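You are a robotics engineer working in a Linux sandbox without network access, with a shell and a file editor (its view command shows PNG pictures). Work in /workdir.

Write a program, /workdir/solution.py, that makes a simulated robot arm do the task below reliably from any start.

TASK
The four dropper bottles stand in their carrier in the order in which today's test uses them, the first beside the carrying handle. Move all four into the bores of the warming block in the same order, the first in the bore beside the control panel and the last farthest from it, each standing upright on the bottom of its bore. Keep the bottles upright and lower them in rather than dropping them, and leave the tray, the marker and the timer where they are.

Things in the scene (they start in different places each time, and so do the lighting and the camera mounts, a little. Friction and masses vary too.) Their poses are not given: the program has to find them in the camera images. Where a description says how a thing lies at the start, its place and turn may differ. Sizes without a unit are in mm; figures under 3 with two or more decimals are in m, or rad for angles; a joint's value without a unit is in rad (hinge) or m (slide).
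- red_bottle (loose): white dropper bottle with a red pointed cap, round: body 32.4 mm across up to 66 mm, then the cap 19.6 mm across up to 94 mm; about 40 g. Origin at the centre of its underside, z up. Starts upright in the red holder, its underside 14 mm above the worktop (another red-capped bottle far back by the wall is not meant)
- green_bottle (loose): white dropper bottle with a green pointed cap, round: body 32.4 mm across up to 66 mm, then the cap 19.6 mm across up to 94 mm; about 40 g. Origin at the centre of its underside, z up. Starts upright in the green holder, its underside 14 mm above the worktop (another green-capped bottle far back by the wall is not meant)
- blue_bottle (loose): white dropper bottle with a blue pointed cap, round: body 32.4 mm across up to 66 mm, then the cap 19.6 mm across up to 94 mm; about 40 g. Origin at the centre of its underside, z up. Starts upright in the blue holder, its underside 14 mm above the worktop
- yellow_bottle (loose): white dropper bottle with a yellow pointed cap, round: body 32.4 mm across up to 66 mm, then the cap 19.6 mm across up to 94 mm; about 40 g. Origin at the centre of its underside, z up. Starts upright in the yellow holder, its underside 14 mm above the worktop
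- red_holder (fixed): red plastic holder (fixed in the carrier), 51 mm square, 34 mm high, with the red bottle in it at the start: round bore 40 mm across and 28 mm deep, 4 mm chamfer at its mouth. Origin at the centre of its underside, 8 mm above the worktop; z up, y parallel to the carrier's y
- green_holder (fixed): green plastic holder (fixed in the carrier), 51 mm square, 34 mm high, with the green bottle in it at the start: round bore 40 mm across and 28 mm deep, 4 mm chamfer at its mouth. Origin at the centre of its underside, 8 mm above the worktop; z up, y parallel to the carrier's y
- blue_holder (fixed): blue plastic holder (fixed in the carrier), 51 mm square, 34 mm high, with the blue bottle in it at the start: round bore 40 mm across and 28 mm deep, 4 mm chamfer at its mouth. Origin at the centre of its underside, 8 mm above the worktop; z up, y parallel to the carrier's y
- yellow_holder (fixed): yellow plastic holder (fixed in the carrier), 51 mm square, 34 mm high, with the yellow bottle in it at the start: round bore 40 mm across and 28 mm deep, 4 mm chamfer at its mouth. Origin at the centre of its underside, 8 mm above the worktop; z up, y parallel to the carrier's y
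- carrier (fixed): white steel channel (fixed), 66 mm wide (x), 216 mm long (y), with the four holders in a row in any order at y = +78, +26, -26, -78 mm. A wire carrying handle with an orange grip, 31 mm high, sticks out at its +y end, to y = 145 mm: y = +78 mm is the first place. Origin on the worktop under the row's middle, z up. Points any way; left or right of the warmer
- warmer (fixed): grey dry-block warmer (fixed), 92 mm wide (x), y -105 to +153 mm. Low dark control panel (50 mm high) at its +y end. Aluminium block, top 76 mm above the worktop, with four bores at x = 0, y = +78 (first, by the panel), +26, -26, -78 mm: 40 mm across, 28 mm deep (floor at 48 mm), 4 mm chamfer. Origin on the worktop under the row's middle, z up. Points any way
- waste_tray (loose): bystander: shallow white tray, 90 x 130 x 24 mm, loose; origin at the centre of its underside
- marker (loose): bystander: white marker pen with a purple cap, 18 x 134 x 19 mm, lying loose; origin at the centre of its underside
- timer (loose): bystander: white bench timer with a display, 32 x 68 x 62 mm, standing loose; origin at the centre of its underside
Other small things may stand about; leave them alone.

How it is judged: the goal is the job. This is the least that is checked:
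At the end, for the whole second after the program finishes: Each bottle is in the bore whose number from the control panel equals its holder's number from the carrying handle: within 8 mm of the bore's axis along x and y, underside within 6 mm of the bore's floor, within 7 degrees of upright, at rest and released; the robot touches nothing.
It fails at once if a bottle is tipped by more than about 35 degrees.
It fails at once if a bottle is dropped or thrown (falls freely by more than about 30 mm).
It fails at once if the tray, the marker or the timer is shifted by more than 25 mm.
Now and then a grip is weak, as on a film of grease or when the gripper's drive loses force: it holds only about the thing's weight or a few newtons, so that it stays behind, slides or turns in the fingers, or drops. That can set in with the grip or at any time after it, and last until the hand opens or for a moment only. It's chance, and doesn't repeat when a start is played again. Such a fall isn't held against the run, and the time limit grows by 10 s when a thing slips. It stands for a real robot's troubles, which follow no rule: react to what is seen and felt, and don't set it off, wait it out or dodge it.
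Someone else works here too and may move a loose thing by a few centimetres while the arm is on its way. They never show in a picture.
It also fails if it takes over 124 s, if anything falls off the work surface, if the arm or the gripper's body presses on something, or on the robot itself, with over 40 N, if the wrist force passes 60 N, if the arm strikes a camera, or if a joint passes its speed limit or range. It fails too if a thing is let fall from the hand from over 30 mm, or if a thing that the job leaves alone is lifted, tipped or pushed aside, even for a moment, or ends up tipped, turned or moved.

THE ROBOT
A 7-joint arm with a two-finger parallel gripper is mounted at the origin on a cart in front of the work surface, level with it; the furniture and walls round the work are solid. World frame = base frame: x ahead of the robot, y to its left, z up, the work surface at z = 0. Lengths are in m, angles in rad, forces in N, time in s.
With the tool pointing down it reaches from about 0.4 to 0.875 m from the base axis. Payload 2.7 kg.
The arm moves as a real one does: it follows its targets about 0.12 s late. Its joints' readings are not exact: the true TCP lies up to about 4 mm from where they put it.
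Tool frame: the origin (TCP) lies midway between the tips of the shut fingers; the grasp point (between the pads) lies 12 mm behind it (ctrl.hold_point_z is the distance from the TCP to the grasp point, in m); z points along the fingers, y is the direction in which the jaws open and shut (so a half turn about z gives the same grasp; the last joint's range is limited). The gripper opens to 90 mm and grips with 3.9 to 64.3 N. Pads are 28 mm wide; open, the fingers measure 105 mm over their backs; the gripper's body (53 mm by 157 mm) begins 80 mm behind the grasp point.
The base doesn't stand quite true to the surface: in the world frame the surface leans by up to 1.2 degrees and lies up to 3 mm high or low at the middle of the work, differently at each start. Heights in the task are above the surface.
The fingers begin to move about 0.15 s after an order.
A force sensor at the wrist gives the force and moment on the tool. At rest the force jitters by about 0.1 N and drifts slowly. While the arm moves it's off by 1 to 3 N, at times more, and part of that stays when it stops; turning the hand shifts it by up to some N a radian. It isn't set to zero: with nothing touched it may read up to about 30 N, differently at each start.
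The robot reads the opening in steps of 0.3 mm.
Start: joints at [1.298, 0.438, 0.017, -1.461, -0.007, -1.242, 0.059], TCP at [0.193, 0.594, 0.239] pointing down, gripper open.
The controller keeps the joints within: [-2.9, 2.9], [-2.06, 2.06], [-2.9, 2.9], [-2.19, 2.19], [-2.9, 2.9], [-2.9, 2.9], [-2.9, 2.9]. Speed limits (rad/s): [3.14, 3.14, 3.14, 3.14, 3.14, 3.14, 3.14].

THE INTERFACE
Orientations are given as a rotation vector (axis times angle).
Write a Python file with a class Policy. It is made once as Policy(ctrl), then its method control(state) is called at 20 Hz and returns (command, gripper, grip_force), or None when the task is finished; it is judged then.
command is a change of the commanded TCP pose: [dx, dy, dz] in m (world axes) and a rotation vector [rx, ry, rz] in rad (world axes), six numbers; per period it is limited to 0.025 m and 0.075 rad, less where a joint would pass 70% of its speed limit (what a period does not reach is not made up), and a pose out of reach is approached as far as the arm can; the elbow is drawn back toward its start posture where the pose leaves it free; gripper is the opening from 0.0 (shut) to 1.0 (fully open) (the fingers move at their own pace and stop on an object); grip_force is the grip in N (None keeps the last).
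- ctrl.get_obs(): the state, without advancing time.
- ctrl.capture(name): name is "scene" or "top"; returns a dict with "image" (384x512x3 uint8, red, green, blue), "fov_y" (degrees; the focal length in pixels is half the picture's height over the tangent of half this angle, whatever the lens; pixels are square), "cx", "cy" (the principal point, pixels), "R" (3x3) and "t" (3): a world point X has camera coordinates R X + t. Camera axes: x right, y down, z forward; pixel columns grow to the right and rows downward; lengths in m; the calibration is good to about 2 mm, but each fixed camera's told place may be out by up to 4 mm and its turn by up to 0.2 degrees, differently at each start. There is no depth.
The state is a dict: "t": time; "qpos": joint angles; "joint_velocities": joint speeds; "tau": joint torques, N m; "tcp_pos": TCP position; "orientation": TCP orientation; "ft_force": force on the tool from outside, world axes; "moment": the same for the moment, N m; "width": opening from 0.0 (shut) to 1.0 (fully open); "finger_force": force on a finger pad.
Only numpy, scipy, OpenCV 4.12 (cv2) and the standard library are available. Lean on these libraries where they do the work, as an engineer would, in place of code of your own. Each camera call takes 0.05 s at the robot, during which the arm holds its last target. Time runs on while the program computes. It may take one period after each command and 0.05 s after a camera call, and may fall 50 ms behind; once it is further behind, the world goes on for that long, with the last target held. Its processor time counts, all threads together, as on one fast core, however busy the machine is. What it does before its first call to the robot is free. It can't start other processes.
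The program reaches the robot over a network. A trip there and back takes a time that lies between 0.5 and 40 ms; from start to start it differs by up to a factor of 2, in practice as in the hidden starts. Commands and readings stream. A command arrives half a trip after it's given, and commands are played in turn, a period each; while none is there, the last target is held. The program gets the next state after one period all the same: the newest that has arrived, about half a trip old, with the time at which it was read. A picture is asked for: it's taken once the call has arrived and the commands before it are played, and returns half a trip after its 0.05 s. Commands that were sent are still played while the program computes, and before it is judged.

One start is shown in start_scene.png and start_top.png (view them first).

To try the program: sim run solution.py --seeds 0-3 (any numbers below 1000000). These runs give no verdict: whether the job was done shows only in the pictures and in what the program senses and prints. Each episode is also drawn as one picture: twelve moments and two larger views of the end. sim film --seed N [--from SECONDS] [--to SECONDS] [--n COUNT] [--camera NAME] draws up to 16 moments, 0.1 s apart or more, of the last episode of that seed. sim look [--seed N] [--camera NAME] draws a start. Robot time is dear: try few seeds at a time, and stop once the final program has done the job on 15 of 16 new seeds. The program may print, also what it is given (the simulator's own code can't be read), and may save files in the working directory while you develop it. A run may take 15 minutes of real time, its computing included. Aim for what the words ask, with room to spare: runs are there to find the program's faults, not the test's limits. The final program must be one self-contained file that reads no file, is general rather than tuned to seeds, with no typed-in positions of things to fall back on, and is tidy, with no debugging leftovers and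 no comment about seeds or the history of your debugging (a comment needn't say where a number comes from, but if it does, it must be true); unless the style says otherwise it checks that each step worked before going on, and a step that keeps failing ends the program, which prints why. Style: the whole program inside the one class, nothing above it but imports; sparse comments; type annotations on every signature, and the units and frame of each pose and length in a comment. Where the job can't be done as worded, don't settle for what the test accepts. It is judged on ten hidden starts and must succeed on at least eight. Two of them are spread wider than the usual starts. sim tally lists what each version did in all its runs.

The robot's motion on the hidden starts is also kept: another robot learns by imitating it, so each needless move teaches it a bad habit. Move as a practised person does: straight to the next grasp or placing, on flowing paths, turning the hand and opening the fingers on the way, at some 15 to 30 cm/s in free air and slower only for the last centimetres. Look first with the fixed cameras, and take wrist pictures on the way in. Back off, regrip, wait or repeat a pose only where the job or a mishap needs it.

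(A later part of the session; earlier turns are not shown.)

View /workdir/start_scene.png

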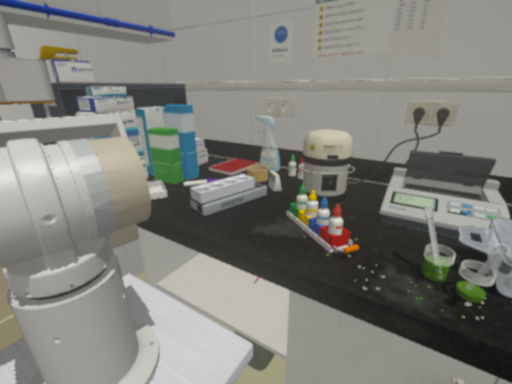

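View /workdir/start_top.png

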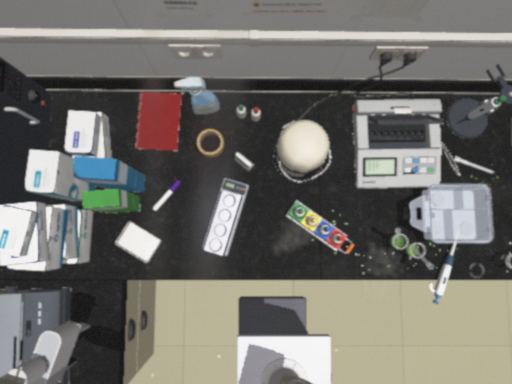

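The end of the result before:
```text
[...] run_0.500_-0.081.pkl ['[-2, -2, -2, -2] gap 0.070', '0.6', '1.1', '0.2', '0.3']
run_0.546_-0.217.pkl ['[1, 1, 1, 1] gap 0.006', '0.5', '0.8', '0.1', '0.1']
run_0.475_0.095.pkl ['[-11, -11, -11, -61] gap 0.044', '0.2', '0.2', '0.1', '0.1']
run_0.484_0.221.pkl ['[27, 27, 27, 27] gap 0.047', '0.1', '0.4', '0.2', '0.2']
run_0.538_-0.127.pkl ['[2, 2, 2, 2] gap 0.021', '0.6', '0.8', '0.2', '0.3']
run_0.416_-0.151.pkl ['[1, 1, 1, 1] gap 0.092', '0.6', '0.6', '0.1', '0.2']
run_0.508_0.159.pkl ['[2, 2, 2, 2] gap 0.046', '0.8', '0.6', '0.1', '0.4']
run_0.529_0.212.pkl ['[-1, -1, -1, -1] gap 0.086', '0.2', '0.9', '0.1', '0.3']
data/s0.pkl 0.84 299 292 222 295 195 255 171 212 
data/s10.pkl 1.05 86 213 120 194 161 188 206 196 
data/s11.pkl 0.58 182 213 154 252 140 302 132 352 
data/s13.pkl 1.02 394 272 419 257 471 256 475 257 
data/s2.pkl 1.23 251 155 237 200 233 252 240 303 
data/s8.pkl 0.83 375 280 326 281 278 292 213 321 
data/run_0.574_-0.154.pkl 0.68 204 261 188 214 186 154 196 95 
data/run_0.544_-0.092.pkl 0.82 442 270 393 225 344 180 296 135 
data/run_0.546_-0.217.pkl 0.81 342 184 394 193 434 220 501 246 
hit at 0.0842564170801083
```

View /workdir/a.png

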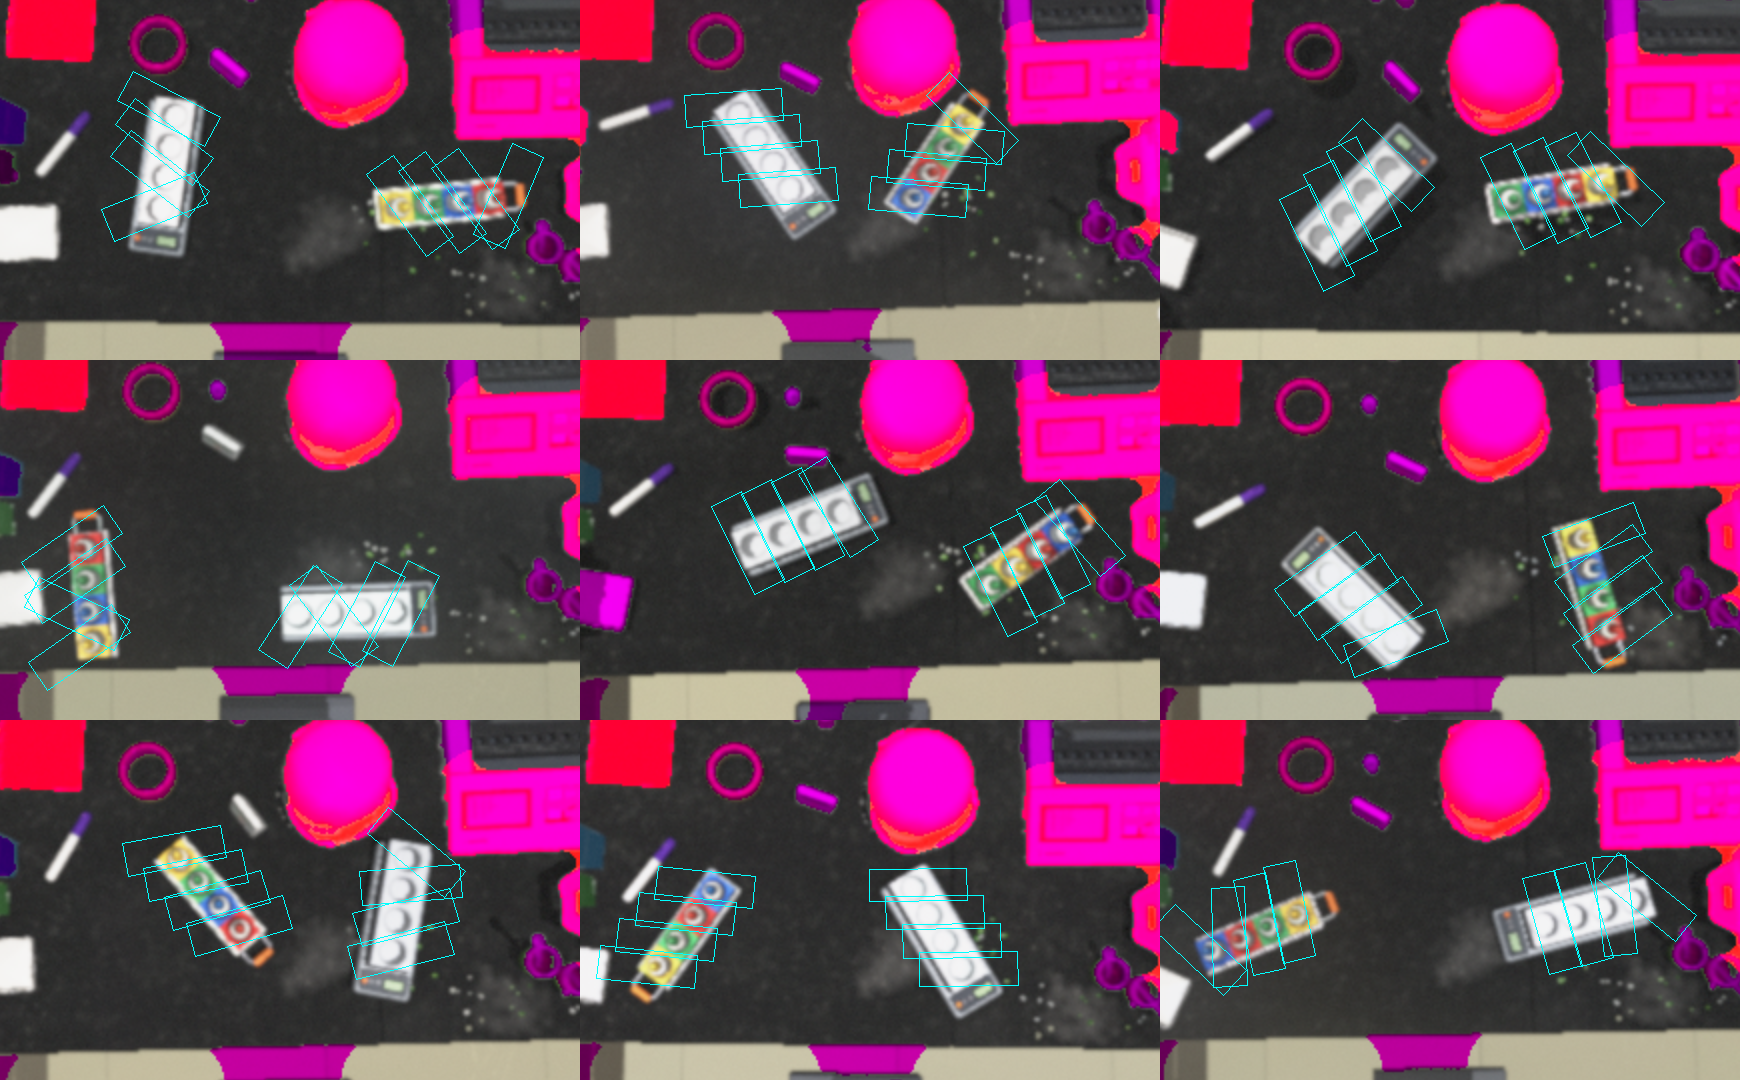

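```bash
cd /workdir; sed -n '1,/^for k,c in/p' off.py | head -n -1 > off3.py; cat >> off3.py <<'E'
for k,c in sets.items():
    if 's10' in k or '0.574' in k:
        p=Policy(C(c,[1,1,1]));p.survey();p.map_clutter()
        x,row=(p.holders[0],p.carrier) if 's10' in k else (p.bores[3],p.warmer)
        for sk in range(-70,71,10):
            yaw=row[3]+np.radians(sk);l=np.abs((np.array([.77,-.045,0])-x)@p.spin(yaw))[:2]-[.0785,.0265]
            print(sk,round(np.linalg.norm(l.clip(0))*1e3),round(p.clearance(p.to_bulky,x[:2],yaw)*1e3),round(p.clearance(p.to_small,x[:2],yaw)*1e3),end=' | ')
        print()
# stereo height of bulky things
for k,c in list(sets.items())[:24]:
    p=Policy(C(c,[1,1,1]));p.survey();p.map_clutter();top,sc=p.cams['top'],p.cams['scene']
    m=np.uint8(p.to_bulky<-.012);n,lab,st,cen=cv2.connectedComponentsWithStats(m);out=[]
    def chroma(a): a=a.astype(float);return a/(a.sum(-1,keepdims=True)+30)
    for i in range(1,n):
        X=p.unproject(top,cen[i][None],.1)[0]
        if not(.5<X[0]<.9 and -.5<X[1]<.1): continue
        v,u=np.nonzero(lab==i);H=np.arange(0.02,.3,.02);A=top['image'][v,u]
        e=[np.abs(chroma(A)-chroma(p.sample(sc,sc['image'],p.unproject(top,np.c_[u,v],h)))).sum(1).mean() for h in H]
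        out.append((X[:2].round(2),H[np.argmin(e)].round(2),(np.array(e)*1e3).astype(int)))
    print(k,out)
E
OPENBLAS_NUM_THREADS=1 python3 off3.py | cut -c1-330
```

```text
-70 120 10 10 | -60 107 3 5 | -50 96 -10 -5 | -40 87 -21 -3 | -30 82 -23 -3 | -20 82 -23 -5 | -10 86 -18 -5 | 0 85 -23 -6 | 10 82 -23 -6 | 20 83 -21 -16 | 30 89 -27 -24 | 40 99 -19 -19 | 50 111 -24 -21 | 60 124 -19 -19 | 70 133 -26 -26 | 
-70 99 -6 -6 | -60 93 -11 3 | -50 91 -11 -3 | -40 94 -9 -4 | -30 95 -7 -4 | -20 92 -9 -4 | -10 91 -11 -9 | 0 95 -19 -19 | 10 103 -31 -18 | 20 114 -25 -19 | 30 127 -25 -16 | 40 139 -22 -22 | 50 146 -28 -20 | 60 147 -22 -16 | 70 144 -16 -16 | 
data/s0.pkl [(array([ 0.78, -0.06]), np.float64(0.22), array([97, 71, 60, 48, 44, 79, 68, 27, 42, 23, 21, 33, 37, 39])), (array([ 0.64, -0.49]), np.float64(0.06), array([42, 33, 22, 28, 32, 49, 78, 97, 94, 56, 34, 31, 31, 39]))]
data/s1.pkl [(array([ 0.78, -0.06]), np.float64(0.24), array([ 86,  85,  69,  50,  64, 111,  91,  45,  56,  34,  32,  26,  28,
        28])), (array([ 0.64, -0.48]), np.float64(0.08), array([57, 45, 31, 30, 33, 43, 61, 79, 94, 81, 47, 36, 36, 42]))]
data/s10.pkl [(array([ 0.78, -0.06]), np.float64(0.24), array([112, 118,  74,  36,  33,  58,  48,  31,  45,  28,  27,  25,  27,
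        27])), (array([ 0.64, -0.48]), np.float64(0.06), array([39, 31, 24, 29, 33, 44, 71, 90, 93, 64, 39, 38, 39, 44]))]
data/s11.pkl [(array([ 0.77, -0.06]), np.float64(0.24), array([159, 116,  78,  56,  66, 123, 113,  43,  54,  35,  32,  29,  32,
        32])), (array([ 0.63, -0.49]), np.float64(0.08), array([ 66,  52,  37,  32,  38,  46,  60,  81,  99, 104,  65,  39,  36,
        41]))]
data/s12.pkl [(array([ 0.78, -0.06]), np.float64(0.22), array([ 94,  80,  74,  60,  61, 119, 135,  44,  53,  25,  18,  27,  40,
        40]))]
data/s13.pkl [(array([ 0.78, -0.06]), np.float64(0.22), array([ 98,  91,  79,  58,  68, 126, 108,  32,  46,  20,  19,  34,  36,
        38])), (array([ 0.63, -0.49]), np.float64(0.06), array([ 46,  35,  25,  28,  34,  51,  83, 106, 117,  86,  42,  31,  32,
        40]))]
data/s2.pkl [(array([ 0.78, -0.06]), np.float64(0.22), array([ 85,  85,  71,  52,  56, 114,  95,  31,  49,  27,  26,  33,  37,
        36])), (array([ 0.64, -0.48]), np.float64(0.06), array([40, 28, 18, 26, 32, 48, 80, 99, 99, 62, 33, 30, 29, 36]))]
data/s3.pkl [(array([ 0.77, -0.06]), np.float64(0.22), array([ 88,  90,  81,  60,  52, 114, 121,  35,  51,  29,  25,  30,  36,
        35])), (array([ 0.64, -0.48]), np.float64(0.08), array([48, 40, 29, 27, 33, 43, 57, 77, 96, 89, 49, 34, 34, 41]))]
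data/s4.pkl [(array([ 0.77, -0.06]), np.float64(0.24), array([79, 73, 60, 47, 55, 82, 69, 42, 50, 34, 28, 28, 29, 29])), (array([ 0.63, -0.48]), np.float64(0.08), array([ 52,  44,  32,  30,  36,  45,  62,  89, 109, 108,  76,  48,  43,
        48]))]
data/s5.pkl [(array([ 0.77, -0.06]), np.float64(0.22), array([110, 109,  94,  69,  73, 153, 129,  49,  67,  40,  32,  34,  35,
        35])), (array([ 0.63, -0.48]), np.float64(0.06), array([ 52,  39,  28,  33,  40,  61, 106, 137, 139,  82,  52,  51,  53,
        62]))]
data/s6.pkl [(array([ 0.78, -0.06]), np.float64(0.22), array([87, 67, 52, 41, 49, 70, 53, 26, 34, 20, 19, 32, 38, 37])), (array([ 0.64, -0.48]), np.float64(0.08), array([56, 42, 27, 25, 29, 37, 51, 76, 97, 97, 59, 32, 31, 35]))]
data/s7.pkl [(array([ 0.78, -0.06]), np.float64(0.22), array([79, 83, 75, 60, 50, 91, 81, 36, 50, 29, 27, 32, 34, 34])), (array([ 0.64, -0.48]), np.float64(0.06), array([35, 26, 21, 27, 32, 46, 68, 88, 86, 49, 38, 37, 37, 44]))]
data/s8.pkl [(array([ 0.78, -0.06]), np.float64(0.28), array([71, 72, 60, 47, 48, 76, 75, 53, 65, 49, 43, 33, 29, 29])), (array([ 0.64, -0.48]), np.float64(0.08), array([51, 46, 39, 38, 42, 49, 57, 70, 77, 76, 69, 66, 67, 70]))]
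data/s9.pkl [(array([ 0.78, -0.06]), np.float64(0.22), array([112, 110,  93,  69,  76, 144, 130,  40,  53,  27,  25,  39,  43,
        43])), (array([ 0.64, -0.49]), np.float64(0.08), array([ 59,  47,  31,  28,  35,  52,  85, 115, 136, 109,  51,  34,  34,
        41]))]
data/run_0.574_-0.154.pkl [(array([ 0.78, -0.06]), np.float64(0.22), array([48, 54, 49, 40, 33, 56, 54, 26, 40, 26, 24, 29, 33, 33])), (array([ 0.63, -0.49]), np.float64(0.08), array([51, 41, 30, 26, 30, 35, 52, 74, 87, 71, 37, 30, 30, 34]))]
data/run_0.544_-0.092.pkl [(array([ 0.77, -0.06]), np.float64(0.24), array([66, 65, 54, 44, 47, 69, 56, 41, 50, 35, 32, 28, 29, 29])), (array([ 0.63, -0.49]), np.float64(0.06), array([42, 34, 25, 26, 30, 40, 55, 68, 75, 65, 47, 43, 43, 49]))]
data/run_0.500_-0.081.pkl [(array([ 0.77, -0.06]), np.float64(0.24), array([65, 64, 57, 43, 43, 71, 72, 35, 49, 33, 28, 27, 29, 28])), (array([ 0.63, -0.48]), np.float64(0.08), array([46, 37, 26, 26, 30, 36, 45, 62, 75, 73, 47, 36, 35, 38]))]
data/run_0.546_-0.217.pkl [(array([ 0.77, -0.06]), np.float64(0.24), array([102,  98,  81,  57,  60, 126, 117,  39,  55,  34,  32,  30,  32,
        32])), (array([ 0.63, -0.48]), np.float64(0.06), array([ 52,  43,  32,  35,  40,  50,  74,  98, 112,  93,  51,  40,  41,
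        47]))]
data/run_0.475_0.095.pkl [(array([ 0.77, -0.07]), np.float64(0.22), array([108,  98,  88,  66,  51, 134, 129,  29,  48,  19,  16,  34,  38,
        38])), (array([ 0.63, -0.49]), np.float64(0.06), array([ 39,  25,  17,  25,  32,  57, 102, 132, 120,  58,  33,  32,  34,
        41]))]
data/run_0.484_0.221.pkl [(array([ 0.77, -0.06]), np.float64(0.24), array([ 91,  83,  71,  52,  47, 111, 104,  39,  60,  33,  30,  26,  28,
        28])), (array([ 0.63, -0.49]), np.float64(0.06), array([ 53,  46,  39,  43,  48,  57,  84, 100, 101,  73,  53,  54,  54,
        61]))]
data/run_0.538_-0.127.pkl [(array([ 0.78, -0.06]), np.float64(0.24), array([109, 106,  89,  66,  72, 133, 132,  46,  58,  38,  32,  31,  33,
        33])), (array([ 0.64, -0.49]), np.float64(0.08), array([ 55,  44,  29,  26,  34,  50,  74, 105, 124, 122,  78,  45,  41,
        45]))]
data/run_0.416_-0.151.pkl [(array([ 0.77, -0.06]), np.float64(0.22), array([ 97,  79,  76,  59,  37,  82, 124,  32,  46,  32,  23,  26,  31,
        31])), (array([ 0.63, -0.49]), np.float64(0.08), array([ 50,  37,  26,  23,  30,  41,  66,  98, 109,  91,  42,  29,  29,
        34]))]
data/run_0.508_0.159.pkl [(array([ 0.78, -0.06]), np.float64(0.24), array([118,  71,  55,  43,  37,  69,  77,  34,  49,  36,  29,  25,  27,
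        27])), (array([ 0.65, -0.48]), np.float64(0.08), array([48, 38, 26, 23, 28, 33, 43, 57, 67, 68, 45, 32, 30, 33]))]
data/run_0.529_0.212.pkl [(array([ 0.78, -0.06]), np.float64(0.22), array([111, 100,  84,  62,  87, 134, 119,  43,  48,  30,  26,  32,  36,
        36])), (array([ 0.64, -0.49]), np.float64(0.08), array([ 57,  47,  33,  31,  36,  44,  59,  90, 115, 129,  97,  54,  36,
        39]))]
```

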